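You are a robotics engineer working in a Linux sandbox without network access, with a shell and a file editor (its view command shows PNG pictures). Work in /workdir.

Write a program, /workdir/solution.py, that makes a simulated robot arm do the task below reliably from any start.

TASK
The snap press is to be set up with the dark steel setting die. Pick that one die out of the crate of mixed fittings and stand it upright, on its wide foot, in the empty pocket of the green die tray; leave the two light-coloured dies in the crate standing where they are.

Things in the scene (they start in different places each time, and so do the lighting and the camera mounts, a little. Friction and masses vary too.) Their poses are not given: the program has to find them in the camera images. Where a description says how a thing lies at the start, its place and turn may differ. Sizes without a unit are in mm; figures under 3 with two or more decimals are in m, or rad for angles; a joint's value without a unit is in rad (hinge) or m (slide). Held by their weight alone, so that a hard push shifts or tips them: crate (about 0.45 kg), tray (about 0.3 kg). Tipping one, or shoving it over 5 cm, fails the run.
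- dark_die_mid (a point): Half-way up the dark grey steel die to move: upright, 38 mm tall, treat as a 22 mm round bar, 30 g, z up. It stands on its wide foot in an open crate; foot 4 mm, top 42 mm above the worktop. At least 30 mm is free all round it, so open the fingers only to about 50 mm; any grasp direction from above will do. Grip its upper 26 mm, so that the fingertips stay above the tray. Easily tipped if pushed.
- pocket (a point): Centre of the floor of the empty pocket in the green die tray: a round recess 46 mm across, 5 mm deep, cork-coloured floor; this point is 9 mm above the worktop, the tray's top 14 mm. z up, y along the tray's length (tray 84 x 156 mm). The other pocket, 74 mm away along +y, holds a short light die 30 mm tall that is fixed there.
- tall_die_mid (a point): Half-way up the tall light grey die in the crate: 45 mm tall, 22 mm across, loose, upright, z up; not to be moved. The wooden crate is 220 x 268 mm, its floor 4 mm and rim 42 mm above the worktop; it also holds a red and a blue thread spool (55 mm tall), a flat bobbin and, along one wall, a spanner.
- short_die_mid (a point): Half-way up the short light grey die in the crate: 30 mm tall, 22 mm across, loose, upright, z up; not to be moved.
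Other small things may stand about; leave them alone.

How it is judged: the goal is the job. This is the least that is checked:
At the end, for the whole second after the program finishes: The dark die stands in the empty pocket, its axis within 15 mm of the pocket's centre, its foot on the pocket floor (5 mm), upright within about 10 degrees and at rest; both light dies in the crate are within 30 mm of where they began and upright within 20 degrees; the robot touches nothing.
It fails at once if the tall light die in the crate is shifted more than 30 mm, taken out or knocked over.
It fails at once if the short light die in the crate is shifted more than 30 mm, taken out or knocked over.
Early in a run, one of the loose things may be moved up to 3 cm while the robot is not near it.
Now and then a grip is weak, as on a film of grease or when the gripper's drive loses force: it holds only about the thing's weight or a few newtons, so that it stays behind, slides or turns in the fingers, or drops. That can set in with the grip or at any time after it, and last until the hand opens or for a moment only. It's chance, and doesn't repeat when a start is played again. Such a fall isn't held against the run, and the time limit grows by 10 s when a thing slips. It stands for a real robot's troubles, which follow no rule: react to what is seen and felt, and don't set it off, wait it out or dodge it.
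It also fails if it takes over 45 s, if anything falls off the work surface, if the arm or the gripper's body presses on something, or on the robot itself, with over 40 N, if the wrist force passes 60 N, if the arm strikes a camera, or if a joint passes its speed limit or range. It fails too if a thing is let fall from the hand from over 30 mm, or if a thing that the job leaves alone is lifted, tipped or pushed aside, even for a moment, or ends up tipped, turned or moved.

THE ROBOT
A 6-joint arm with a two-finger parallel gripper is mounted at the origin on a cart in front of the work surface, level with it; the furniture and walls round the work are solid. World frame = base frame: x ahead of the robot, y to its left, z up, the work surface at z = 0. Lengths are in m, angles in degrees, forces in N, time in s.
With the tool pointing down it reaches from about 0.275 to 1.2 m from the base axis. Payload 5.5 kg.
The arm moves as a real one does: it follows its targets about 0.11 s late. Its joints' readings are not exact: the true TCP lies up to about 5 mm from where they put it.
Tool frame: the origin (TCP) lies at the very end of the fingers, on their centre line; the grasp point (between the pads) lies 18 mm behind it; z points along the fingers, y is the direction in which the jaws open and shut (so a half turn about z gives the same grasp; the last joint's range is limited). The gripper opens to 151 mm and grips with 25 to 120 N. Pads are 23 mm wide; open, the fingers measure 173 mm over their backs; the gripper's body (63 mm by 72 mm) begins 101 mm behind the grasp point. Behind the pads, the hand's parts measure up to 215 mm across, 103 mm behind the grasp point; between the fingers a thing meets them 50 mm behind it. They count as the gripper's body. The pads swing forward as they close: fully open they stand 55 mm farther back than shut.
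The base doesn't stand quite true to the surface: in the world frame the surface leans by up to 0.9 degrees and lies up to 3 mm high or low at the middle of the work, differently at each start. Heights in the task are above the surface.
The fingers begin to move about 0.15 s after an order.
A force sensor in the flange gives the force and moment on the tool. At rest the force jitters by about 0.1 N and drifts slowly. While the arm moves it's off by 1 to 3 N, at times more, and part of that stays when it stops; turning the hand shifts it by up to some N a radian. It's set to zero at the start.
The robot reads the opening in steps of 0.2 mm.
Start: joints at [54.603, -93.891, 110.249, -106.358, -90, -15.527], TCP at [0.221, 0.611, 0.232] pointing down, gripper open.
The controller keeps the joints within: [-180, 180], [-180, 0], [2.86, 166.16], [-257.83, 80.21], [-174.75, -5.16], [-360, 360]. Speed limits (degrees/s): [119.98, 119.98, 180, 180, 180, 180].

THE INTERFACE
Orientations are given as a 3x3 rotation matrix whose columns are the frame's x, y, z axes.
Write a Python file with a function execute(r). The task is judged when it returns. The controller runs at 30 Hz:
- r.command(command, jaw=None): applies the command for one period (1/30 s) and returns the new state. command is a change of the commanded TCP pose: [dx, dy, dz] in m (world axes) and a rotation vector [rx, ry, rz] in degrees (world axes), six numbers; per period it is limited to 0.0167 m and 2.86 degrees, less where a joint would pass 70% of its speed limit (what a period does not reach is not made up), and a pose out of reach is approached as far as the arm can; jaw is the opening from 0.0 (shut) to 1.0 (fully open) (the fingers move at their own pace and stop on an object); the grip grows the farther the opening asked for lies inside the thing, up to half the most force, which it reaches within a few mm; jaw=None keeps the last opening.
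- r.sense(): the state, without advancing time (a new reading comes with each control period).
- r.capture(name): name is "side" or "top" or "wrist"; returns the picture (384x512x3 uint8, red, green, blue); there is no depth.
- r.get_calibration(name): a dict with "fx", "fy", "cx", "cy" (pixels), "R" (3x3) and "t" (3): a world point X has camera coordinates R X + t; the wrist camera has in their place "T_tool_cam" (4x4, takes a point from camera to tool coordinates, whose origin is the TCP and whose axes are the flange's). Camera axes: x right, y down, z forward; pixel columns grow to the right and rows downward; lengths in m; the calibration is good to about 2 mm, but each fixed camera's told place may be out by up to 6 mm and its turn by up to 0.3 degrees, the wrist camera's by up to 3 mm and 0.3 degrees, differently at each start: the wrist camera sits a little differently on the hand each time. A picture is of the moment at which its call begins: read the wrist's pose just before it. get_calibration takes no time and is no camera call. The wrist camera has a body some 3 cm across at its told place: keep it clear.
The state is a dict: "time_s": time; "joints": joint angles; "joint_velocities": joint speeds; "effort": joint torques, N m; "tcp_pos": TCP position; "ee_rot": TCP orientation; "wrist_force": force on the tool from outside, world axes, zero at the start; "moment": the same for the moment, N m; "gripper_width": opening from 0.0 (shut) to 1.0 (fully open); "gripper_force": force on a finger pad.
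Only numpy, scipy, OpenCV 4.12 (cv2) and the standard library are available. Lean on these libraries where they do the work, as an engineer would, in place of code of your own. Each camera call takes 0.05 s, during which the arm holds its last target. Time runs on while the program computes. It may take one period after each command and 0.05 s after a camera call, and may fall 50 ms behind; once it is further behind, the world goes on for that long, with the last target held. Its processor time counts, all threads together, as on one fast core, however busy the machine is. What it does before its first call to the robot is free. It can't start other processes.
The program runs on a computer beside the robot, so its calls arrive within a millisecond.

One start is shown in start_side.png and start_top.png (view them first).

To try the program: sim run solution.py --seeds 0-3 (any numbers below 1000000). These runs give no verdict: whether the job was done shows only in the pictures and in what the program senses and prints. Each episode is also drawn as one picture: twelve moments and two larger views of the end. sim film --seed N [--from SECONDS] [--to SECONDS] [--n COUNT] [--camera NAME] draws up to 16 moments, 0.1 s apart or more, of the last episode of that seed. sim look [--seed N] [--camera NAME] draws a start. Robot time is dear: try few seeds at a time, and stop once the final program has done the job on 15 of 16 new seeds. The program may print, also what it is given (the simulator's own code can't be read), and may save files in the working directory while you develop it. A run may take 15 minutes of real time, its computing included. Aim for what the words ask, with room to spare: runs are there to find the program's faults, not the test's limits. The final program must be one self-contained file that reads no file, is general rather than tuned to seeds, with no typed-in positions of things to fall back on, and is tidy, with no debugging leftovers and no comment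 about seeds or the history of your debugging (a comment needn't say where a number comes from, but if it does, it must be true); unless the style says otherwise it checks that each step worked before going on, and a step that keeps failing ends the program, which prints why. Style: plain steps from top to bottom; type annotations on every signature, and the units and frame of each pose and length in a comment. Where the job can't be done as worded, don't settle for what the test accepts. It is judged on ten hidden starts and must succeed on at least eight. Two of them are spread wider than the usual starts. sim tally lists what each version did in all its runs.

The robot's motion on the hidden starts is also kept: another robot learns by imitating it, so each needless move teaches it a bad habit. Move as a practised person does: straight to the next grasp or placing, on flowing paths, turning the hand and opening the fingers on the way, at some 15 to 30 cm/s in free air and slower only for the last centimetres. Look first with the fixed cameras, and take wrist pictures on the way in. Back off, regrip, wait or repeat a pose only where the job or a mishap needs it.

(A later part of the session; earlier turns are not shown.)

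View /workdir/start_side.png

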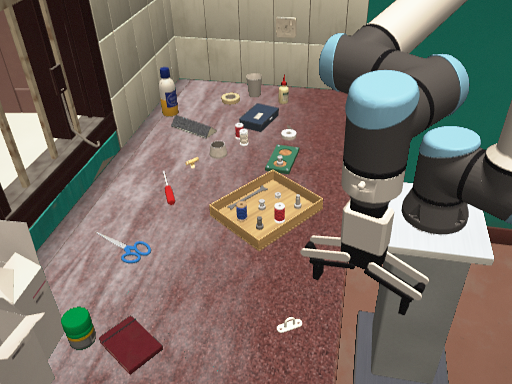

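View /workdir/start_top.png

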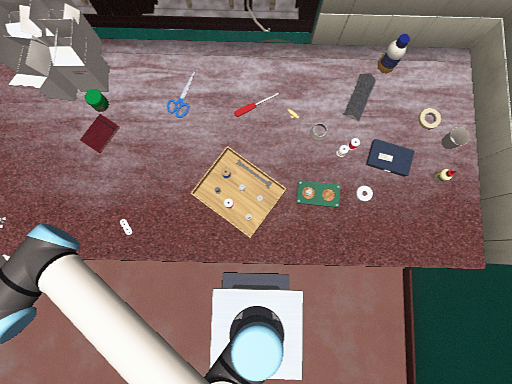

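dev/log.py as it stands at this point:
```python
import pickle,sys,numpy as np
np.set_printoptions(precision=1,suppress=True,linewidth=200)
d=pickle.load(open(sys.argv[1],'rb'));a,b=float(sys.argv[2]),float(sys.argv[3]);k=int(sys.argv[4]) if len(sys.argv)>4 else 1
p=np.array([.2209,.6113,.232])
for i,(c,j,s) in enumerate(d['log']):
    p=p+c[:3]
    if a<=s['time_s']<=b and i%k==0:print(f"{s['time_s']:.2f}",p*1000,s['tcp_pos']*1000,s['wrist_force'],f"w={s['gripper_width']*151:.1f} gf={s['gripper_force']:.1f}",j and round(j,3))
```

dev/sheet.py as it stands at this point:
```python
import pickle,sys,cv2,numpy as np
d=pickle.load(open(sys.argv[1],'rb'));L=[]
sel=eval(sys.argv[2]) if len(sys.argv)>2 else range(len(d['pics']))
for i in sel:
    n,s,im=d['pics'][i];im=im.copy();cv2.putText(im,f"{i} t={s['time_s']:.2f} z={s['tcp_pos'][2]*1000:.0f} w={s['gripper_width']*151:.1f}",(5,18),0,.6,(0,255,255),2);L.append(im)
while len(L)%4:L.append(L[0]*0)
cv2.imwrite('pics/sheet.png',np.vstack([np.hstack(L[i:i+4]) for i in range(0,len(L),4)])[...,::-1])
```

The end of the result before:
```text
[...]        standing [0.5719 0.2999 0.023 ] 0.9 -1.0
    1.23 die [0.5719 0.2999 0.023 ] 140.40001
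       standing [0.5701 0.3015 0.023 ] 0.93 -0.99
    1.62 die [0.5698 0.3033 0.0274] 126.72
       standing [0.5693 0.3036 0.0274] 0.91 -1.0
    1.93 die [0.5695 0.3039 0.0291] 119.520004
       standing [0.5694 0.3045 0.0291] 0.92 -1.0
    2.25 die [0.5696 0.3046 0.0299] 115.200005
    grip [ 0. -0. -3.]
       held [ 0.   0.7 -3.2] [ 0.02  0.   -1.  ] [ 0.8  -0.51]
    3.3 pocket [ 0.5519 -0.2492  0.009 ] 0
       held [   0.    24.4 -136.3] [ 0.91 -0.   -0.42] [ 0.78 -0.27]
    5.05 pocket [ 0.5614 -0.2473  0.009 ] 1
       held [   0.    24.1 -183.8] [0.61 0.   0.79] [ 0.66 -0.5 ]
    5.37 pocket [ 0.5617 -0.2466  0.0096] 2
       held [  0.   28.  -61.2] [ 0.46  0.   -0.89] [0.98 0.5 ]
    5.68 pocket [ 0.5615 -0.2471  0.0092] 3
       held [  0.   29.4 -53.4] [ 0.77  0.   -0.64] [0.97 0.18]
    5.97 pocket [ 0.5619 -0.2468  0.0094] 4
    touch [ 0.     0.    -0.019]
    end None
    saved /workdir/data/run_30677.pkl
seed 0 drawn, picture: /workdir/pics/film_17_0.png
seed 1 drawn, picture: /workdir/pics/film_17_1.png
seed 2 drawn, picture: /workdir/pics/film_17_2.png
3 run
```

```bash
cd /workdir; python3 dev/log.py data/run_30677.pkl 2.7 5.3; python3 dev/sheet.py data/run_30677.pkl; sim film --seed 2 --from 3.2 --to 5.5 --n 16 --camera wrist
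```

View /workdir/pics/film_17_2.png

```text
2.72 [569.6 304.6  29.9] [569.4 304.6  36.8] [-1.2 -0.9 -0.9] w=48.0 gf=0.0 0.318
2.75 [569.6 304.6  28.6] [569.4 304.6  34.2] [-1.  -0.5 -1. ] w=48.0 gf=0.0 0.318
2.78 [569.6 304.6  27.7] [569.4 304.6  32.1] [-1.1 -0.8 -1.2] w=48.0 gf=0.0 0.318
2.82 [569.6 304.6  27.3] [569.4 304.6  30.4] [-1.7 -1.6 -0.9] w=48.0 gf=0.0 0.318
2.85 [569.6 304.6  26.8] [569.4 304.6  29. ] [-1.6 -1.  -0.7] w=48.0 gf=0.0 0.318
2.88 [569.6 304.6  26.8] [569.4 304.6  28.1] [-1.5 -0.8 -0.5] w=48.0 gf=0.0 0.053
2.92 [569.6 304.6  26.8] [569.4 304.6  27.5] [-1.1 -1.  -0.5] w=48.0 gf=0.0 0.053
2.95 [569.6 304.6  26.8] [569.5 304.6  27.1] [-1.2 -1.4 -0.2] w=48.0 gf=0.0 0.053
2.98 [569.6 304.6  26.8] [569.5 304.6  26.9] [-1.2 -1.3 -0.2] w=48.0 gf=0.0 0.053
3.02 [569.6 304.6  26.8] [569.5 304.6  26.8] [-1.1 -1.3 -0.4] w=46.5 gf=0.0 0.053
3.05 [569.6 304.6  26.8] [569.6 304.6  26.8] [-1.1 -1.3  0. ] w=41.6 gf=0.0 0.053
3.08 [569.6 304.6  26.8] [569.6 304.6  26.8] [-1.  -1.3 -0. ] w=36.3 gf=0.0 0.053
3.12 [569.6 304.6  26.8] [569.6 304.6  26.8] [-1.  -1.3 -0. ] w=31.0 gf=0.0 0.053
3.15 [569.6 304.6  26.8] [569.6 304.6  26.8] [-0.8 -1.4  0.1] w=25.7 gf=0.1 0.053
3.18 [569.6 304.6  26.8] [569.7 304.6  26.9] [-4.4 -2.8 19.1] w=20.6 gf=22.6 0.053
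3.22 [569.6 304.6  26.8] [570.2 304.8  27.4] [ 0.3 -1.4  6.3] w=17.9 gf=60.5 0.053
3.25 [569.6 304.6  27.5] [570.3 304.8  27.5] [-2.  -1.6  8.2] w=17.9 gf=60.8 0.053
3.33 [569.6 304.6  28.4] [570.1 304.7  27.6] [-0.6 -1.   4.2] w=17.9 gf=60.7 0.053
3.37 [569.6 304.6  30.3] [569.9 304.7  27.7] [-0.9 -1.3 -0.8] w=17.9 gf=60.2 0.053
3.40 [569.6 304.6  33. ] [569.6 304.6  28.1] [-1.  -1.2 -1.5] w=18.6 gf=52.2 0.053
3.43 [569.6 304.6  36.4] [569.4 304.6  29.1] [-1.2 -1.  -1.7] w=21.0 gf=16.1 0.053
3.47 [569.6 304.6  40.7] [569.3 304.5  30.9] [-1.7 -1.2 -1.6] w=21.9 gf=5.0 0.053
3.50 [569.6 304.6  45.6] [569.3 304.5  33.5] [-1.2 -1.3 -1.4] w=22.4 gf=1.4 0.053
3.53 [569.6 304.6  51.4] [569.2 304.5  36.9] [ 0.2 -1.6 -1.4] w=22.4 gf=0.9 0.053
3.57 [569.6 304.5  57.9] [569.2 304.5  41. ] [-1.1 -0.6 -1.4] w=22.4 gf=0.6 0.053
3.60 [569.6 303.8  65.1] [569.3 304.5  45.9] [-1.3 -1.2 -1.2] w=21.7 gf=0.0 0.053
3.63 [569.5 302.2  72. ] [569.3 304.3  51.6] [-1.3 -1.2 -1.4] w=15.0 gf=0.0 0.053
3.67 [569.5 299.7  77.9] [569.4 303.9  58. ] [-1.3 -1.6 -0.3] w=8.9 gf=0.0 0.053
3.70 [569.3 296.5  82.8] [569.5 303.   64.6] [-1.  -0.8  0.4] w=8.2 gf=0.0 0.053
3.73 [569.2 292.4  86.8] [569.6 301.4  70.9] [-1.4 -0.5  0.7] w=8.0 gf=0.0 0.053
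3.77 [569.1 287.5  90.1] [569.7 298.9  76.7] [-1.8  1.1  1. ] w=8.0 gf=0.0 0.053
3.80 [568.9 281.6  92.5] [569.8 295.7  81.7] [-0.9  1.   2.2] w=8.0 gf=0.0 0.053
3.83 [568.6 274.6  94.1] [569.7 291.7  85.9] [-1.6  0.7  1.9] w=8.0 gf=0.0 0.053
3.87 [568.4 266.8  94.8] [569.6 286.7  89.2] [-1.2  0.4  2. ] w=8.0 gf=0.0 0.053
3.90 [568.1 258.1  94.8] [569.4 280.8  91.7] [-1.4  1.1  2. ] w=8.0 gf=0.0 0.053
3.93 [567.8 248.9  94.8] [569.2 274.   93.4] [-0.3  1.   1.7] w=8.0 gf=0.0 0.053
3.97 [567.5 239.6  94.8] [568.9 266.2  94.2] [-0.5  0.8  0.6] w=8.0 gf=0.0 0.053
4.00 [567.2 230.3  94.8] [568.6 257.8  94.7] [-0.2  1.   0.3] w=8.0 gf=0.0 0.053
4.03 [566.9 221.1  94.8] [568.3 249.   94.9] [ 0.6 -1.  -0.5] w=8.0 gf=0.0 0.053
4.07 [566.6 211.8  94.8] [567.9 240.   94.9] [ 0.4 -1.2 -1. ] w=8.0 gf=0.0 0.053
4.10 [566.3 202.5  94.8] [567.6 230.8  95. ] [-0.9 -1.4 -0.2] w=8.0 gf=0.0 0.053
4.13 [566.  193.3  94.8] [567.3 221.6  94.9] [-1.7 -1.5 -0.1] w=8.0 gf=0.0 0.053
4.17 [565.7 184.   94.8] [566.9 212.3  94.9] [-3.4 -0.1  0.4] w=8.0 gf=0.0 0.053
4.20 [565.4 174.7  94.8] [566.6 203.   94.9] [-1.6 -0.5  0.4] w=8.0 gf=0.0 0.053
4.23 [565.1 165.5  94.8] [566.3 193.8  94.9] [-1.3 -0.7  0.1] w=8.0 gf=0.0 0.053
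4.27 [564.9 156.2  94.8] [566.  184.5  94.9] [-0.1 -0.6 -0.2] w=8.0 gf=0.0 0.053
4.30 [564.6 147.   94.8] [565.7 175.2  94.9] [-0.3 -0.6 -0.2] w=8.0 gf=0.0 0.053
4.33 [564.3 137.7  94.8] [565.4 166.   94.9] [-0.1 -0.7 -0.4] w=8.0 gf=0.0 0.053
4.37 [564.  128.4  94.8] [565.1 156.7  94.9] [-2.4 -0.7 -0.1] w=8.0 gf=0.0 0.053
4.40 [563.7 119.2  94.8] [564.8 147.4  94.9] [-2.  -1.  -0.4] w=8.0 gf=0.0 0.053
4.43 [563.4 109.9  94.8] [564.6 138.2  94.9] [-1.5 -1.  -0.1] w=8.0 gf=0.0 0.053
4.47 [563.1 100.6  94.8] [564.3 128.9  95. ] [-1.9  0.2  0.3] w=8.0 gf=0.0 0.053
4.50 [562.8  91.4  94.8] [564.  119.7  94.9] [-2.7  0.3  1.5] w=8.0 gf=0.0 0.053
4.53 [562.5  82.1  94.8] [563.7 110.4  94.9] [-2.5 -0.8  0.5] w=8.0 gf=0.0 0.053
4.57 [562.2  72.8  94.8] [563.3 101.1  94.9] [-0.2 -0.3 -0.4] w=8.0 gf=0.0 0.053
4.60 [561.9  63.6  94.8] [563.1  91.9  94.9] [-0.7 -1.1  0.5] w=8.0 gf=0.0 0.053
4.63 [561.6  54.3  94.8] [562.8  82.6  94.9] [-1.3 -1.   1.2] w=8.0 gf=0.0 0.053
4.67 [561.3  45.   94.8] [562.5  73.4  94.9] [-0.5 -0.6  1.2] w=8.0 gf=0.0 0.053
4.70 [561.   35.8  94.8] [562.2  64.1  94.9] [-0.9 -1.6  1. ] w=8.0 gf=0.0 0.053
4.73 [560.7  26.5  94.8] [561.9  54.8  94.9] [ 0.  -1.4  1.5] w=8.0 gf=0.0 0.053
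4.77 [560.4  17.3  94.8] [561.6  45.6  94.9] [-0.1 -0.5  0.2] w=8.0 gf=0.0 0.053
4.80 [560.1   8.   94.8] [561.3  36.3  94.9] [-0.6 -0.2 -0.5] w=8.0 gf=0.0 0.053
4.83 [559.8  -1.3  94.8] [561.   27.1  94.9] [-0.2 -0.3  0.2] w=8.0 gf=0.0 0.053
4.87 [559.5 -10.5  94.8] [560.7  17.8  94.9] [-0.9 -0.8 -0. ] w=8.0 gf=0.0 0.053
4.90 [559.2 -19.8  94.8] [560.4   8.5  94.9] [-1.2 -1.3 -0.2] w=8.0 gf=0.0 0.053
4.93 [558.9 -29.1  94.8] [560.1  -0.7  94.9] [-1.9 -0.9 -0.5] w=8.0 gf=0.0 0.053
4.97 [558.6 -38.3  94.8] [559.8 -10.   94.9] [-2.3 -1.5 -0.3] w=8.0 gf=0.0 0.053
5.00 [558.3 -47.6  94.8] [559.5 -19.2  94.9] [-1.9 -1.4 -2.5] w=8.0 gf=0.0 0.053
5.08 [559.2 -56.6  94. ] [558.9 -39.6  94.9] [-0.8 -4.9 -1.3] w=8.0 gf=0.0 0.053
5.12 [560.4 -65.6  92.9] [558.8 -44.8  94.8] [-1.9  0.1 -0.2] w=8.0 gf=0.0 0.053
5.15 [561.6 -74.5  91.8] [559.1 -50.7  94.4] [-2.5  0.4  0. ] w=8.0 gf=0.0 0.053
5.18 [562.6 -83.5  90.9] [559.8 -57.9  93.7] [-1.6 -0.1 -0.8] w=8.0 gf=0.0 0.053
5.22 [563.3 -92.6  90.2] [560.7 -65.9  92.9] [-0.9 -0.5 -1.3] w=8.0 gf=0.0 0.053
5.25 [ 563.8 -101.7   89.6] [561.7 -74.4  92. ] [-0.1  0.   0. ] w=8.0 gf=0.0 0.053
5.28 [ 564.1 -110.8   89.1] [562.5 -83.2  91.2] [-0.7 -0.6 -0.2] w=8.0 gf=0.0 0.053
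picture: /workdir/pics/part_0_2.png
```

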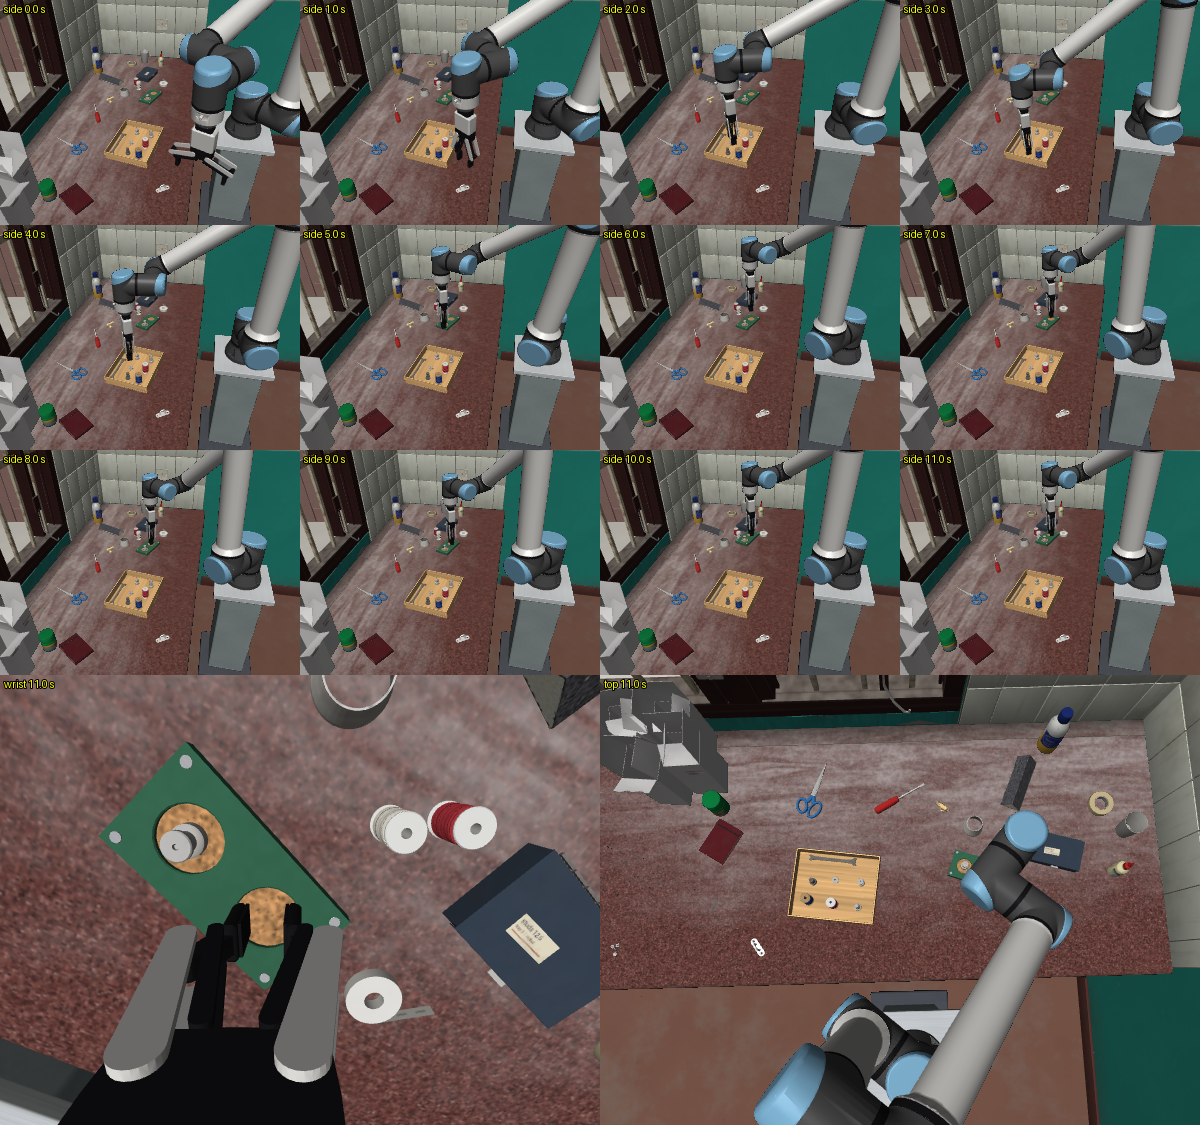

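```bash
cd /workdir; python3 dev/log.py data/run_598.pkl 3.2 7.6 | awk 'NR<16 || NR>62'; python3 dev/sheet.py data/run_598.pkl "range(3,11)"; cp pics/sheet.png pics/a.png;python3 dev/sheet.py data/run_63302.pkl "range(3,11)"; python3 -c "
import cv2,numpy as np;cv2.imwrite('pics/sheet.png',np.vstack([cv2.imread('pics/a.png'),cv2.imread('pics/sheet.png')]))"
```

View /workdir/pics/sheet.png

```text
3.22 [474.1  87.5  25.9] [473.9  87.5  29. ] [ 4.5 -2.8 -0.1] w=48.0 gf=0.0 0.318
3.25 [474.1  87.5  25.4] [473.9  87.5  27.7] [ 4.6 -2.6 -0.2] w=48.0 gf=0.0 0.318
3.28 [474.1  87.5  25.4] [473.9  87.5  26.8] [ 4.5 -2.4 -0.2] w=48.0 gf=0.0 0.053
3.32 [474.1  87.5  25.4] [473.9  87.5  26.1] [ 4.6 -2.8 -0.4] w=48.0 gf=0.0 0.053
3.35 [474.1  87.5  25.4] [474.   87.5  25.7] [ 4.4 -2.6  0. ] w=48.0 gf=0.0 0.053
3.38 [474.1  87.5  25.4] [474.   87.5  25.5] [ 4.4 -2.4 -0.2] w=48.0 gf=0.0 0.053
3.42 [474.1  87.5  25.4] [474.   87.5  25.5] [ 4.4 -2.4  0. ] w=46.5 gf=0.0 0.053
3.45 [474.1  87.5  25.4] [474.1  87.5  25.4] [ 4.4 -2.3  0. ] w=41.6 gf=0.0 0.053
3.48 [474.1  87.5  25.4] [474.1  87.5  25.4] [ 4.3 -2.3  0.2] w=36.3 gf=0.0 0.053
3.52 [474.1  87.5  25.4] [474.1  87.5  25.4] [ 4.2 -2.3  0.1] w=31.0 gf=0.0 0.053
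3.55 [474.1  87.5  25.4] [474.1  87.5  25.4] [ 4.4 -2.4  0.2] w=25.7 gf=0.0 0.053
3.58 [474.1  87.5  25.4] [474.2  87.5  25.5] [-0.1 -2.5 20.1] w=20.8 gf=23.8 0.053
3.62 [474.1  87.5  25.4] [474.8  87.4  26. ] [ 4.5 -2.8  7.8] w=18.1 gf=60.2 0.053
3.65 [474.1  87.5  26. ] [474.8  87.3  26. ] [ 3.3 -2.5  9. ] w=18.1 gf=60.4 0.053
3.73 [474.1  87.5  27. ] [474.6  87.4  26.1] [ 5.2 -2.6  2.9] w=18.1 gf=60.6 0.053
5.48 [ 436.2 -250.4   76.9] [ 438.4 -235.    86.5] [ 4.1 -4.2  1.2] w=21.5 gf=12.6 0.053
5.57 [ 435.9 -253.5   71.8] [ 436.9 -246.5   80. ] [ 3.6 -4.9 -1.1] w=21.5 gf=12.6 0.053
5.60 [ 435.6 -255.6   66.5] [ 436.5 -248.9   77.8] [ 4.2 -1.8  1.7] w=21.5 gf=12.6 0.053
5.63 [ 435.5 -256.8   61.7] [ 436.4 -251.3   74.9] [ 3.8 -2.   1.7] w=21.5 gf=12.6 0.053
5.67 [ 435.4 -257.4   57.2] [ 436.2 -253.5   71.1] [ 5.5 -2.9  1.7] w=21.5 gf=12.6 0.053
5.70 [ 435.4 -257.7   53. ] [ 436.  -255.1   66.7] [ 4.6 -3.3  0.6] w=21.5 gf=12.6 0.053
5.73 [ 435.4 -257.8   49.3] [ 435.8 -256.2   62.1] [ 5.1 -3.4  0.9] w=21.5 gf=12.6 0.053
5.77 [ 435.4 -257.8   45.9] [ 435.5 -256.9   57.7] [ 4.9 -3.3 -0.3] w=21.5 gf=12.6 0.053
5.80 [ 435.4 -257.8   42.9] [ 435.4 -257.3   53.6] [ 4.8 -2.8 -0.4] w=21.5 gf=12.6 0.053
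5.83 [ 435.4 -257.8   40.2] [ 435.4 -257.6   49.9] [ 5.  -3.  -0.8] w=21.5 gf=12.6 0.053
5.87 [ 435.4 -257.8   38. ] [ 435.4 -257.6   46.5] [ 4.8 -3.1 -0.5] w=21.5 gf=12.6 0.053
5.90 [ 435.4 -257.8   36.2] [ 435.3 -257.6   43.4] [ 4.4 -3.4 -0.1] w=21.5 gf=12.6 0.053
5.93 [ 435.4 -257.8   34.7] [ 435.3 -257.6   40.7] [ 5.2 -2.  -0.3] w=21.5 gf=12.6 0.053
5.97 [ 435.4 -257.8   33.7] [ 435.2 -257.6   38.5] [ 5.1 -2.5  0.1] w=21.5 gf=12.6 0.053
6.00 [ 435.4 -257.8   32.9] [ 435.2 -257.6   36.6] [ 5.2 -1.8 -0.4] w=21.5 gf=12.6 0.053
6.03 [ 435.4 -257.8   32.4] [ 435.2 -257.6   35.2] [ 4.7 -2.1 -0.5] w=21.5 gf=12.6 0.053
6.07 [ 435.4 -257.8   31.9] [ 435.2 -257.6   34.1] [ 4.6 -1.9 -0.4] w=21.5 gf=12.6 0.053
6.10 [ 435.4 -257.8   31.4] [ 435.3 -257.6   33.2] [ 4.7 -1.8 -0.4] w=21.5 gf=12.6 0.053
6.13 [ 435.4 -257.8   30.9] [ 435.3 -257.6   32.5] [ 4.3 -2.4 -0.4] w=21.5 gf=12.6 0.053
6.17 [ 435.4 -257.8   30.4] [ 435.3 -257.6   32. ] [ 4.3 -2.3  0.1] w=21.5 gf=12.6 0.053
6.20 [ 435.4 -257.8   29.9] [ 435.3 -257.7   31.4] [ 4.7 -2.4  0.1] w=21.5 gf=12.6 0.053
6.23 [ 435.4 -257.8   29.4] [ 435.4 -257.7   30.9] [ 4.4 -2.6 -0. ] w=21.5 gf=12.6 0.053
6.27 [ 435.4 -257.8   28.9] [ 435.4 -257.7   30.4] [ 4.3 -2.7 -0.2] w=21.5 gf=12.6 0.053
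6.30 [ 435.4 -257.8   28.4] [ 435.4 -257.7   29.9] [ 4.3 -2.5 -0.1] w=21.5 gf=12.6 0.053
6.33 [ 435.4 -257.8   27.9] [ 435.4 -257.7   29.4] [ 4.5 -2.4  0.1] w=21.5 gf=12.6 0.053
6.37 [ 435.4 -257.8   27.4] [ 435.4 -257.7   28.9] [ 4.5 -2.4 -0.1] w=21.5 gf=12.6 0.053
6.40 [ 435.4 -257.8   26.9] [ 435.4 -257.7   28.4] [ 4.5 -2.4 -0.2] w=21.5 gf=12.6 0.053
6.43 [ 435.4 -257.8   26.4] [ 435.4 -257.7   28. ] [ 4.3 -2.4 -0. ] w=21.5 gf=12.6 0.053
6.47 [ 435.4 -257.8   25.9] [ 435.4 -257.7   27.5] [ 4.2 -2.2  1.9] w=21.5 gf=12.8 0.053
6.50 [ 435.4 -257.8   25.4] [ 435.4 -257.8   27. ] [ 4.1 -2.1  1.6] w=21.5 gf=12.7 0.053
6.53 [ 435.4 -257.8   24.9] [ 435.4 -257.8   26.5] [ 4.1 -2.4  1.7] w=21.5 gf=12.6 0.053
6.57 [ 435.4 -257.8   24.4] [ 435.4 -257.8   26. ] [ 4.  -2.4  1.4] w=21.5 gf=12.6 0.053
6.60 [ 435.4 -257.8   23.9] [ 435.4 -257.8   25.5] [ 4.2 -2.3  1.6] w=21.5 gf=12.6 0.053
6.63 [ 435.4 -257.8   23.4] [ 435.4 -257.8   25. ] [ 4.2 -1.9  1.7] w=21.5 gf=12.6 0.053
6.67 [ 435.4 -257.8   22.9] [ 435.4 -257.8   24.5] [ 4.6 -2.   1.6] w=21.5 gf=12.6 0.053
6.70 [ 435.4 -257.8   22.4] [ 435.4 -257.8   24. ] [ 4.8 -1.8  1.7] w=21.5 gf=12.6 0.053
6.73 [ 435.4 -257.8   21.9] [ 435.4 -257.8   23.5] [ 4.4 -2.1  1.7] w=21.5 gf=12.6 0.053
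6.77 [ 435.4 -257.8   21.4] [ 435.4 -257.8   23. ] [ 4.2 -2.2  1.4] w=21.5 gf=12.6 0.053
6.80 [ 435.4 -257.8   20.9] [ 435.4 -257.8   22.5] [ 4.  -2.   1.5] w=21.5 gf=12.6 0.053
6.83 [ 435.4 -257.8   20.4] [ 435.5 -257.8   22.1] [-3.8  6.  53. ] w=19.7 gf=49.8 0.053
6.87 [ 435.4 -257.8   22. ] [ 436.1 -258.5   22.3] [ 0.5  2.2 26.7] w=19.0 gf=60.3 0.318
6.90 [ 435.4 -257.8   22. ] [ 436.2 -258.8   22.4] [ 2.1  0.4 21.1] w=19.0 gf=59.8 0.318
6.93 [ 435.4 -257.8   22. ] [ 436.2 -258.7   22.5] [ 5.6 -3.   8.4] w=18.8 gf=59.7 0.318
6.97 [ 435.4 -257.8   22. ] [ 436.1 -258.5   22.5] [ 5.  -3.1  5.7] w=18.8 gf=59.9 0.318
7.00 [ 435.4 -257.8   22. ] [ 435.9 -258.4   22.5] [ 4.7 -2.4  0.3] w=20.6 gf=31.3 0.318
7.03 [ 435.4 -257.8   22. ] [ 435.6 -258.    22.3] [ 4.6 -2.6 -0.2] w=25.2 gf=0.0 0.318
7.07 [ 435.4 -257.8   22. ] [ 435.5 -257.9   22.2] [ 4.3 -2.3  0.1] w=30.5 gf=0.0 0.318
7.10 [ 435.4 -257.8   22. ] [ 435.4 -257.8   22.1] [ 4.4 -2.1  0.2] w=35.8 gf=0.0 0.318
7.13 [ 435.4 -257.8   22. ] [ 435.4 -257.8   22.1] [ 4.3 -2.2  0.2] w=41.2 gf=0.0 0.318
7.17 [ 435.4 -257.8   22.6] [ 435.4 -257.8   22.1] [ 4.5 -2.2  0.3] w=46.5 gf=0.0 0.318
7.20 [ 435.4 -257.8   23.5] [ 435.4 -257.7   22.1] [ 4.5 -2.1 -0.3] w=47.8 gf=0.0 0.318
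7.23 [ 435.4 -257.8   25.3] [ 435.3 -257.7   22.4] [ 4.6 -1.9 -0.5] w=48.0 gf=0.0 0.318
7.27 [ 435.4 -257.8   27.8] [ 435.3 -257.6   23. ] [ 4.3 -2.  -0.9] w=48.0 gf=0.0 0.318
7.30 [ 435.4 -257.8   31. ] [ 435.2 -257.6   24.1] [ 4.6 -2.6 -1.4] w=48.0 gf=0.0 0.318
7.33 [ 435.4 -257.8   34.9] [ 435.2 -257.5   25.9] [ 4.7 -2.6 -1.5] w=48.0 gf=0.0 0.318
7.37 [ 435.4 -257.8   39.6] [ 435.2 -257.5   28.3] [ 4.8 -2.1 -1.2] w=48.0 gf=0.0 0.318
7.40 [ 435.4 -257.8   45. ] [ 435.2 -257.5   31.5] [ 4.4 -2.2 -0.7] w=48.0 gf=0.0 0.318
7.43 [ 435.4 -257.8   51. ] [ 435.2 -257.5   35.4] [ 4.5 -1.9 -1.4] w=48.0 gf=0.0 0.318
7.47 [ 435.4 -257.8   56.8] [ 435.2 -257.5   39.9] [ 4.2 -1.6 -1.4] w=48.0 gf=0.0 0.318
7.50 [ 435.4 -257.8   61.8] [ 435.2 -257.5   45.1] [ 4.4 -2.  -0.4] w=48.0 gf=0.0 0.318
7.53 [ 435.4 -257.8   66.3] [ 435.3 -257.6   50.6] [ 4.8 -1.8 -0.3] w=48.0 gf=0.0 0.318
7.57 [ 435.4 -257.8   70.4] [ 435.4 -257.8   55.9] [ 4.9 -2.1 -0.3] w=48.0 gf=0.0 0.318
7.60 [ 435.4 -257.8   74.1] [ 435.5 -257.8   60.9] [ 4.7 -2.2 -0.1] w=48.0 gf=0.0 0.318
```

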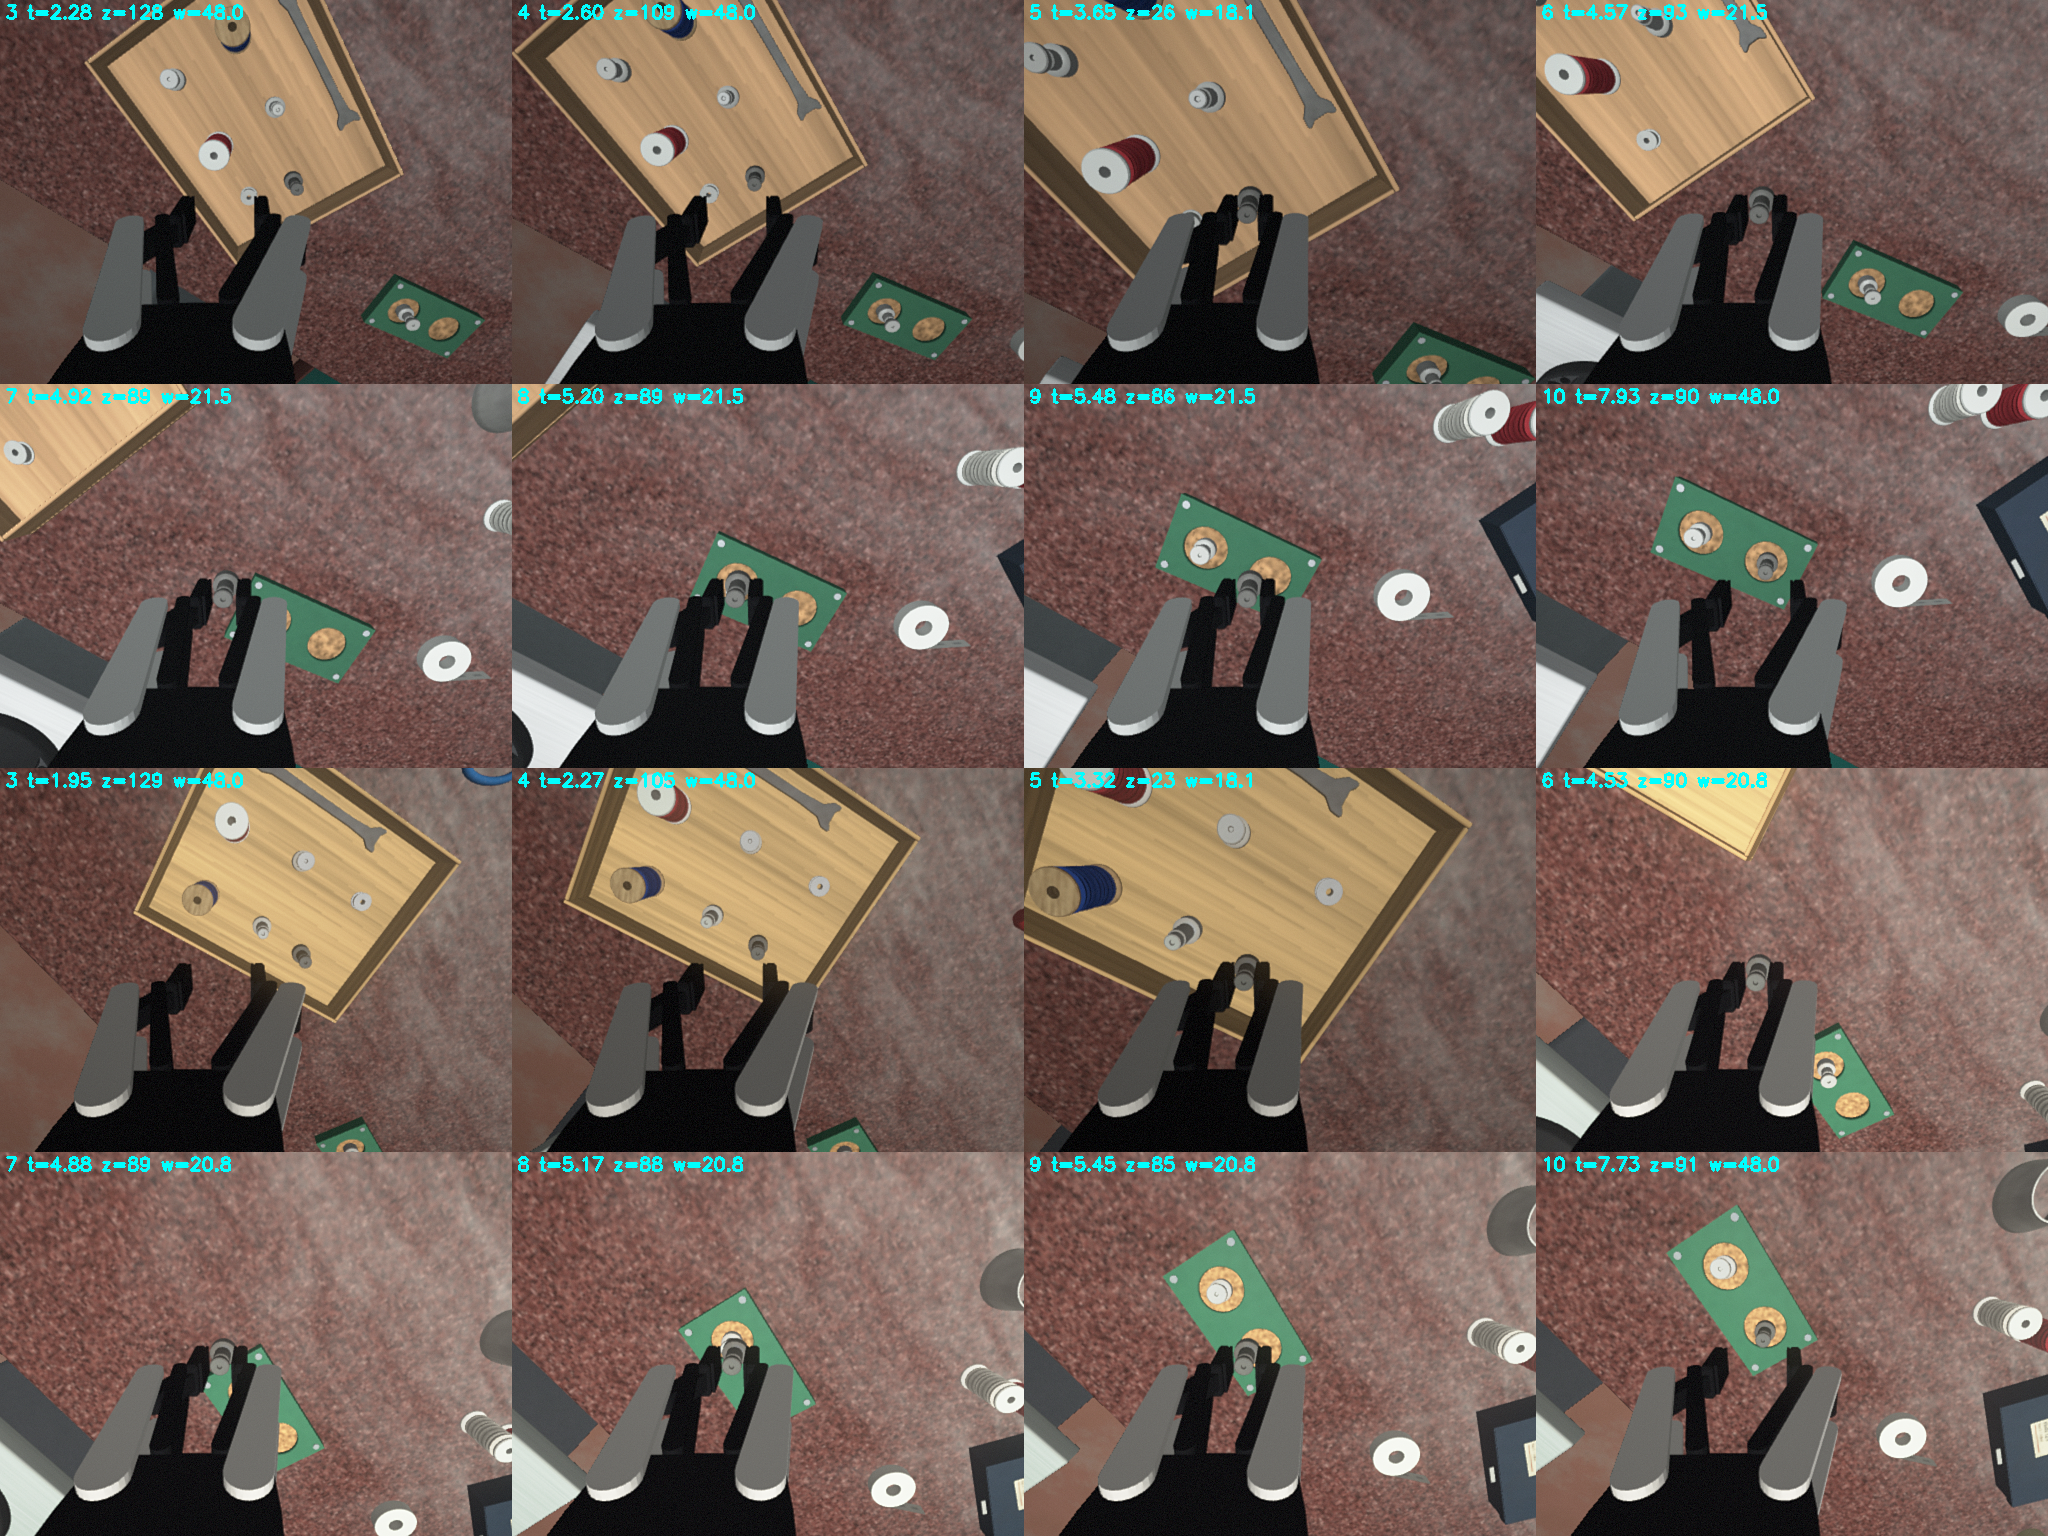

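```bash
cd /workdir; cat > dev/grip.py <<'E'
import pickle,sys,numpy as np
for f in sys.argv[1:]:
    d=pickle.load(open(f,'rb'));print(f);last=None
    for c,j,s in d['log']:
        g=s['gripper_force']
        if last is None or abs(g-last)>max(.4,.15*last):print(f"  {s['time_s']:.2f} {(s['tcp_pos']*1000).round()} w={s['gripper_width']*151:.1f} gf={g:.1f} fz={s['wrist_force'][2]:.1f} jaw={j*151:.0f}");last=g
E
python3 dev/grip.py data/run_598.pkl data/run_63302.pkl; python3 dev/log.py data/run_63302.pkl 6.0 6.8
```

```text
data/run_598.pkl
  0.08 [221. 611. 232.] w=150.9 gf=0.0 fz=0.1 jaw=48
  3.58 [474.  87.  25.] w=20.8 gf=23.8 fz=20.1 jaw=8
  3.62 [475.  87.  26.] w=18.1 gf=60.2 fz=7.8 jaw=8
  3.83 [474.  88.  28.] w=20.8 gf=19.8 fz=-1.4 jaw=8
  3.87 [474.  88.  30.] w=21.2 gf=13.7 fz=-2.1 jaw=8
  6.83 [ 435. -258.   22.] w=19.7 gf=49.8 fz=53.0 jaw=8
  6.87 [ 436. -259.   22.] w=19.0 gf=60.3 fz=26.7 jaw=48
  7.00 [ 436. -258.   23.] w=20.6 gf=31.3 fz=0.3 jaw=48
  7.03 [ 436. -258.   22.] w=25.2 gf=0.0 fz=-0.2 jaw=48
data/run_63302.pkl
  0.08 [221. 611. 232.] w=150.9 gf=0.0 fz=-0.1 jaw=48
  3.22 [539. 237.  22.] w=25.7 gf=0.4 fz=0.6 jaw=8
  3.25 [540. 237.  22.] w=20.8 gf=23.6 fz=20.0 jaw=8
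  3.28 [540. 238.  23.] w=18.1 gf=60.5 fz=5.8 jaw=8
  3.50 [539. 237.  24.] w=20.6 gf=24.6 fz=-2.0 jaw=8
  6.63 [ 449. -181.   23.] w=19.0 gf=59.3 fz=20.4 jaw=8
  6.80 [ 449. -181.   23.] w=20.4 gf=32.1 fz=-0.5 jaw=48
  6.83 [ 449. -181.   23.] w=25.2 gf=0.0 fz=-0.4 jaw=48
6.00 [ 448.3 -180.7   30.5] [ 448.1 -180.5   33.2] [-2.1 -1.3 -0.5] w=20.8 gf=21.8 0.053
6.03 [ 448.3 -180.7   30. ] [ 448.2 -180.5   32.1] [-1.3 -1.1 -0.1] w=20.8 gf=21.8 0.053
6.07 [ 448.3 -180.7   29.5] [ 448.2 -180.5   31.3] [-1.  -0.8 -0.1] w=20.8 gf=21.8 0.053
6.10 [ 448.3 -180.7   29. ] [ 448.2 -180.6   30.6] [-1.4 -0.4 -0.2] w=20.8 gf=21.8 0.053
6.13 [ 448.3 -180.7   28.5] [ 448.2 -180.6   30. ] [-1.1 -0.4 -0.3] w=20.8 gf=21.8 0.053
6.17 [ 448.3 -180.7   28. ] [ 448.3 -180.6   29.5] [-1.5 -0.8 -0.2] w=20.8 gf=21.8 0.053
6.20 [ 448.3 -180.7   27.5] [ 448.3 -180.6   29. ] [-1.7 -0.3  0. ] w=20.8 gf=21.8 0.053
6.23 [ 448.3 -180.7   27. ] [ 448.3 -180.6   28.5] [-1.6  0.1  2.4] w=20.8 gf=21.3 0.053
6.27 [ 448.3 -180.7   26.5] [ 448.4 -180.7   28.1] [-2.  -0.2  2.7] w=20.8 gf=21.6 0.053
6.30 [ 448.3 -180.7   26. ] [ 448.4 -180.8   27.6] [-1.8 -0.3  2.3] w=20.8 gf=21.9 0.053
6.33 [ 448.3 -180.7   25.5] [ 448.4 -180.8   27.1] [-2.1 -0.1  2.3] w=20.8 gf=21.8 0.053
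6.37 [ 448.3 -180.7   25. ] [ 448.5 -180.8   26.6] [-2.  -0.5  2.1] w=20.8 gf=21.8 0.053
6.40 [ 448.3 -180.7   24.5] [ 448.5 -180.8   26.1] [-2.  -0.2  2.8] w=20.8 gf=21.8 0.053
6.43 [ 448.3 -180.7   24. ] [ 448.4 -180.8   25.6] [-1.5  0.1  2.6] w=20.8 gf=21.8 0.053
6.47 [ 448.3 -180.7   23.5] [ 448.4 -180.8   25.1] [-1.6 -0.3  2.2] w=20.8 gf=21.8 0.053
6.50 [ 448.3 -180.7   23. ] [ 448.5 -180.8   24.6] [-1.4 -0.7  2.3] w=21.0 gf=21.8 0.053
6.53 [ 448.3 -180.7   22.5] [ 448.5 -180.8   24.1] [-1.5 -0.3  2.4] w=21.0 gf=21.8 0.053
6.57 [ 448.3 -180.7   22. ] [ 448.4 -180.8   23.6] [-1.5 -0.   2.4] w=21.0 gf=21.8 0.053
6.60 [ 448.3 -180.7   21.5] [ 448.4 -180.8   23.1] [-1.4 -0.2  2.2] w=21.0 gf=21.7 0.053
6.63 [ 448.3 -180.7   21. ] [ 448.8 -181.1   23. ] [-1.2  0.4 20.4] w=19.0 gf=59.3 0.053
6.67 [ 448.3 -180.7   23. ] [ 449.3 -181.5   23. ] [-4.3  2.2 29.1] w=19.0 gf=60.6 0.318
6.70 [ 448.3 -180.7   23. ] [ 449.5 -181.7   23.1] [-2.8  0.9 19.4] w=19.0 gf=59.8 0.318
6.73 [ 448.3 -180.7   23. ] [ 449.3 -181.6   23.3] [-0.5 -1.7  6. ] w=18.8 gf=59.9 0.318
6.77 [ 448.3 -180.7   23. ] [ 449.1 -181.3   23.3] [-0.9 -1.2  4.5] w=18.8 gf=60.0 0.318
6.80 [ 448.3 -180.7   23. ] [ 448.9 -181.1   23.3] [-1.2 -0.5 -0.5] w=20.4 gf=32.1 0.318
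```

```bash
cd /workdir; cat > dev/kin.py <<'E'
import numpy as np,pickle
from scipy.optimize import least_squares
from scipy.spatial.transform import Rotation as Ro
d=[.1807,0,0,.17415,.11985,.11655];a=[0,-.6127,-.57155,0,0,0];al=np.radians([90,0,0,90,-90,0])
def fk(q,all=False):
    T=np.diag([-1.,-1,1,1]);L=[]
    for i in range(6):
        c,s,ca,sa=np.cos(q[i]),np.sin(q[i]),np.cos(al[i]),np.sin(al[i])
        T=T@np.array([[c,-s*ca,s*sa,a[i]*c],[s,c*ca,-c*sa,a[i]*s],[0,sa,ca,d[i]],[0,0,0,1]]);L.append(T[:3,3])
    return L if all else T
D=pickle.load(open('data/run_598.pkl','rb'))
for k in(0,100,150):
    s=D['log'][k][2];T=fk(np.radians(s['joints']));off=T[:3,:3].T@(s['tcp_pos']-T[:3,3]);Rt=T[:3,:3].T@s['ee_rot'];print(off.round(4),Rt.round(2).tolist(),s['joints'].round())
def ik(p,yaw,lean,q):
    for u in np.linspace(0,1,8):
        R=Ro.from_euler('xyz',[180,lean*u,yaw*u],degrees=True).as_matrix()
        f=lambda q:np.r_[(T:=fk(q))[:3,3]+T[:3,:3]@off-p,Ro.from_matrix(R.T@T[:3,:3]@Rt).as_rotvec()*.3]
        r=least_squares(f,q);q=r.x
    return np.degrees(q).round(),round(r.cost,6),[x.round(2).tolist() for x in fk(q,1)[2:5]]
q0=np.radians(D['log'][100][2]['joints'])
for x in(.42,.5,.58):
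  for y in(0,90,120,150,180,210,240,270):print(x,y,*ik(np.array([x,0,.01]),y if y<=180 else y-360,30,q0))
for p in([.42,-.15,.03],[.65,-.25,.03]):
  for y in(185,210,235,-175,-125):print(p,y,*ik(np.array(p),y,-60,q0))
E
python3 dev/kin.py; sim film --seed 1 --from 0 --to 3 --n 16 --camera top
```

```text
[0.     0.0004 0.2825] [[0.0, 1.0, 0.0], [-1.0, 0.0, -0.0], [-0.0, -0.0, 1.0]] [  55.  -94.  110. -106.  -90.  -16.]
[-1.000e-04  3.000e-04  2.823e-01] [[0.0, 1.0, -0.0], [-1.0, 0.0, -0.0], [0.0, 0.0, 1.0]] [ -11. -101.  140. -129.  -90.  -47.]
[-4.000e-04  2.000e-04  2.823e-01] [[0.0, 1.0, 0.0], [-1.0, 0.0, 0.0], [0.0, -0.0, 1.0]] [ -49. -104.  134. -121.  -90.  -85.]
0.42 0 [ -16.  -84.  126. -102.  -98.  -14.] 0.0 [[0.47, -0.14, 0.41], [0.52, 0.03, 0.41], [0.62, -0.0, 0.36]]
0.42 90 [   3.  -96.  145. -137. -120.  -86.] 0.0 [[0.31, 0.02, 0.36], [0.3, 0.19, 0.36], [0.42, 0.2, 0.36]]
0.42 120 [  -0. -103.  156. -159. -116. -124.] 0.0 [[0.2, -0.0, 0.32], [0.21, 0.17, 0.32], [0.32, 0.17, 0.36]]
0.42 150 [ -19. -117.  166. -168.  -96. -170.] 0.0 [[0.09, -0.03, 0.3], [0.15, 0.13, 0.3], [0.25, 0.1, 0.36]]
0.42 180 [ -52. -147.  167. -130.  -67. -228.] 0.0 [[0.01, -0.02, 0.32], [0.15, 0.09, 0.32], [0.22, 0.0, 0.36]]
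0.42 210 [ -63. -134.  161. -116.  -60.   87.] 0.0 [[0.04, -0.07, 0.36], [0.19, 0.01, 0.36], [0.25, -0.1, 0.36]]
0.42 240 [ -57. -113.  152. -114.  -64.   60.] 0.0 [[0.11, -0.17, 0.39], [0.26, -0.08, 0.39], [0.32, -0.17, 0.36]]
0.42 270 [ -47. -100.  142. -109.  -70.   38.] 0.0 [[0.22, -0.24, 0.4], [0.35, -0.12, 0.4], [0.42, -0.2, 0.36]]
0.5 0 [ -14.  -77.  117. -100.  -97.  -13.] 0.0 [[0.55, -0.14, 0.41], [0.6, 0.03, 0.41], [0.7, -0.0, 0.36]]
0.5 90 [   3.  -88.  138. -138. -120.  -87.] 0.0 [[0.39, 0.02, 0.36], [0.38, 0.19, 0.36], [0.5, 0.2, 0.36]]
0.5 120 [  -0.  -94.  149. -162. -116. -124.] 0.0 [[0.28, -0.0, 0.32], [0.29, 0.17, 0.32], [0.4, 0.17, 0.36]]
0.5 150 [ -14. -100.  159. -177.  -98. -166.] 0.0 [[0.18, -0.04, 0.3], [0.23, 0.12, 0.3], [0.33, 0.1, 0.36]]
0.5 180 [ -35. -111.  163. -167.  -73. -212.] 0.0 [[0.11, -0.08, 0.3], [0.21, 0.06, 0.3], [0.3, 0.0, 0.36]]
0.5 210 [ -48. -111.  157. -143.  -61.  104.] 0.0 [[0.12, -0.13, 0.34], [0.25, -0.01, 0.34], [0.33, -0.1, 0.36]]
0.5 240 [ -47. -101.  147. -126.  -61.   71.] 0.0 [[0.19, -0.21, 0.38], [0.32, -0.09, 0.38], [0.4, -0.17, 0.36]]
0.5 270 [ -41.  -91.  135. -113.  -68.   45.] 0.0 [[0.3, -0.26, 0.4], [0.41, -0.13, 0.4], [0.5, -0.2, 0.36]]
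0.58 0 [-13. -71. 108. -98. -96. -11.] 0.0 [[0.64, -0.15, 0.41], [0.68, 0.02, 0.41], [0.78, -0.0, 0.36]]
0.58 90 [   2.  -82.  130. -137. -120.  -87.] 0.0 [[0.47, 0.02, 0.36], [0.46, 0.19, 0.36], [0.58, 0.2, 0.36]]
0.58 120 [  -0.  -86.  142. -161. -116. -124.] 0.0 [[0.37, -0.0, 0.32], [0.37, 0.17, 0.32], [0.48, 0.17, 0.36]]
0.58 150 [ -11.  -91.  151. -179. -100. -163.] 0.0 [[0.27, -0.05, 0.3], [0.3, 0.12, 0.3], [0.41, 0.1, 0.36]]
0.58 180 [ -27.  -96.  155. -176.  -77. -204.] 0.0 [[0.21, -0.11, 0.3], [0.29, 0.05, 0.3], [0.38, 0.0, 0.36]]
0.58 210 [ -38.  -97.  151. -155.  -62.  115.] 0.0 [[0.21, -0.16, 0.33], [0.31, -0.03, 0.33], [0.41, -0.1, 0.36]]
0.58 240 [ -40.  -92.  140. -133.  -60.   79.] 0.0 [[0.28, -0.23, 0.37], [0.39, -0.1, 0.37], [0.48, -0.17, 0.36]]
0.58 270 [ -36.  -84.  128. -115.  -66.   51.] 0.0 [[0.39, -0.28, 0.39], [0.49, -0.13, 0.39], [0.58, -0.2, 0.36]]
[0.42, -0.15, 0.03] 185 [ -22.  -63.  107.  -77. -113. -194.] 0.0 [[0.64, -0.26, 0.33], [0.7, -0.1, 0.33], [0.76, -0.12, 0.23]]
[0.42, -0.15, 0.03] 210 [ -12.  -67.  115.  -85. -126. -204.] 0.0 [[0.61, -0.13, 0.32], [0.65, 0.04, 0.32], [0.72, 0.02, 0.23]]
[0.42, -0.15, 0.03] 235 [  -4.  -73.  127. -101. -138. -220.] 0.0 [[0.52, -0.03, 0.31], [0.53, 0.14, 0.31], [0.62, 0.13, 0.23]]
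[0.42, -0.15, 0.03] -175 [ -22.  -63.  107.  -77. -113.  166.] 0.0 [[0.64, -0.26, 0.33], [0.7, -0.1, 0.33], [0.76, -0.12, 0.23]]
[0.42, -0.15, 0.03] -125 [  -4.  -73.  127. -101. -138.  140.] 0.0 [[0.52, -0.03, 0.31], [0.53, 0.14, 0.31], [0.62, 0.13, 0.23]]
[0.65, -0.25, 0.03] 185 [ -22.  -44.   73.  -62. -113. -194.] 0.0 [[0.87, -0.36, 0.33], [0.93, -0.19, 0.33], [0.99, -0.22, 0.23]]
[0.65, -0.25, 0.03] 210 [ -15.  -50.   85.  -74. -128. -207.] 0.0 [[0.83, -0.23, 0.32], [0.88, -0.06, 0.32], [0.95, -0.08, 0.23]]
[0.65, -0.25, 0.03] 235 [ -10.  -58.  102.  -98. -141. -226.] 0.0 [[0.72, -0.12, 0.3], [0.75, 0.05, 0.3], [0.85, 0.03, 0.23]]
[0.65, -0.25, 0.03] -175 [ -22.  -44.   73.  -62. -113.  166.] 0.0 [[0.87, -0.36, 0.33], [0.93, -0.19, 0.33], [0.99, -0.22, 0.23]]
[0.65, -0.25, 0.03] -125 [ -10.  -58.  102.  -98. -141.  134.] 0.0 [[0.72, -0.12, 0.3], [0.75, 0.05, 0.3], [0.85, 0.03, 0.23]]
picture: /workdir/pics/part_1_1.png
```

View /workdir/pics/part_1_1.png

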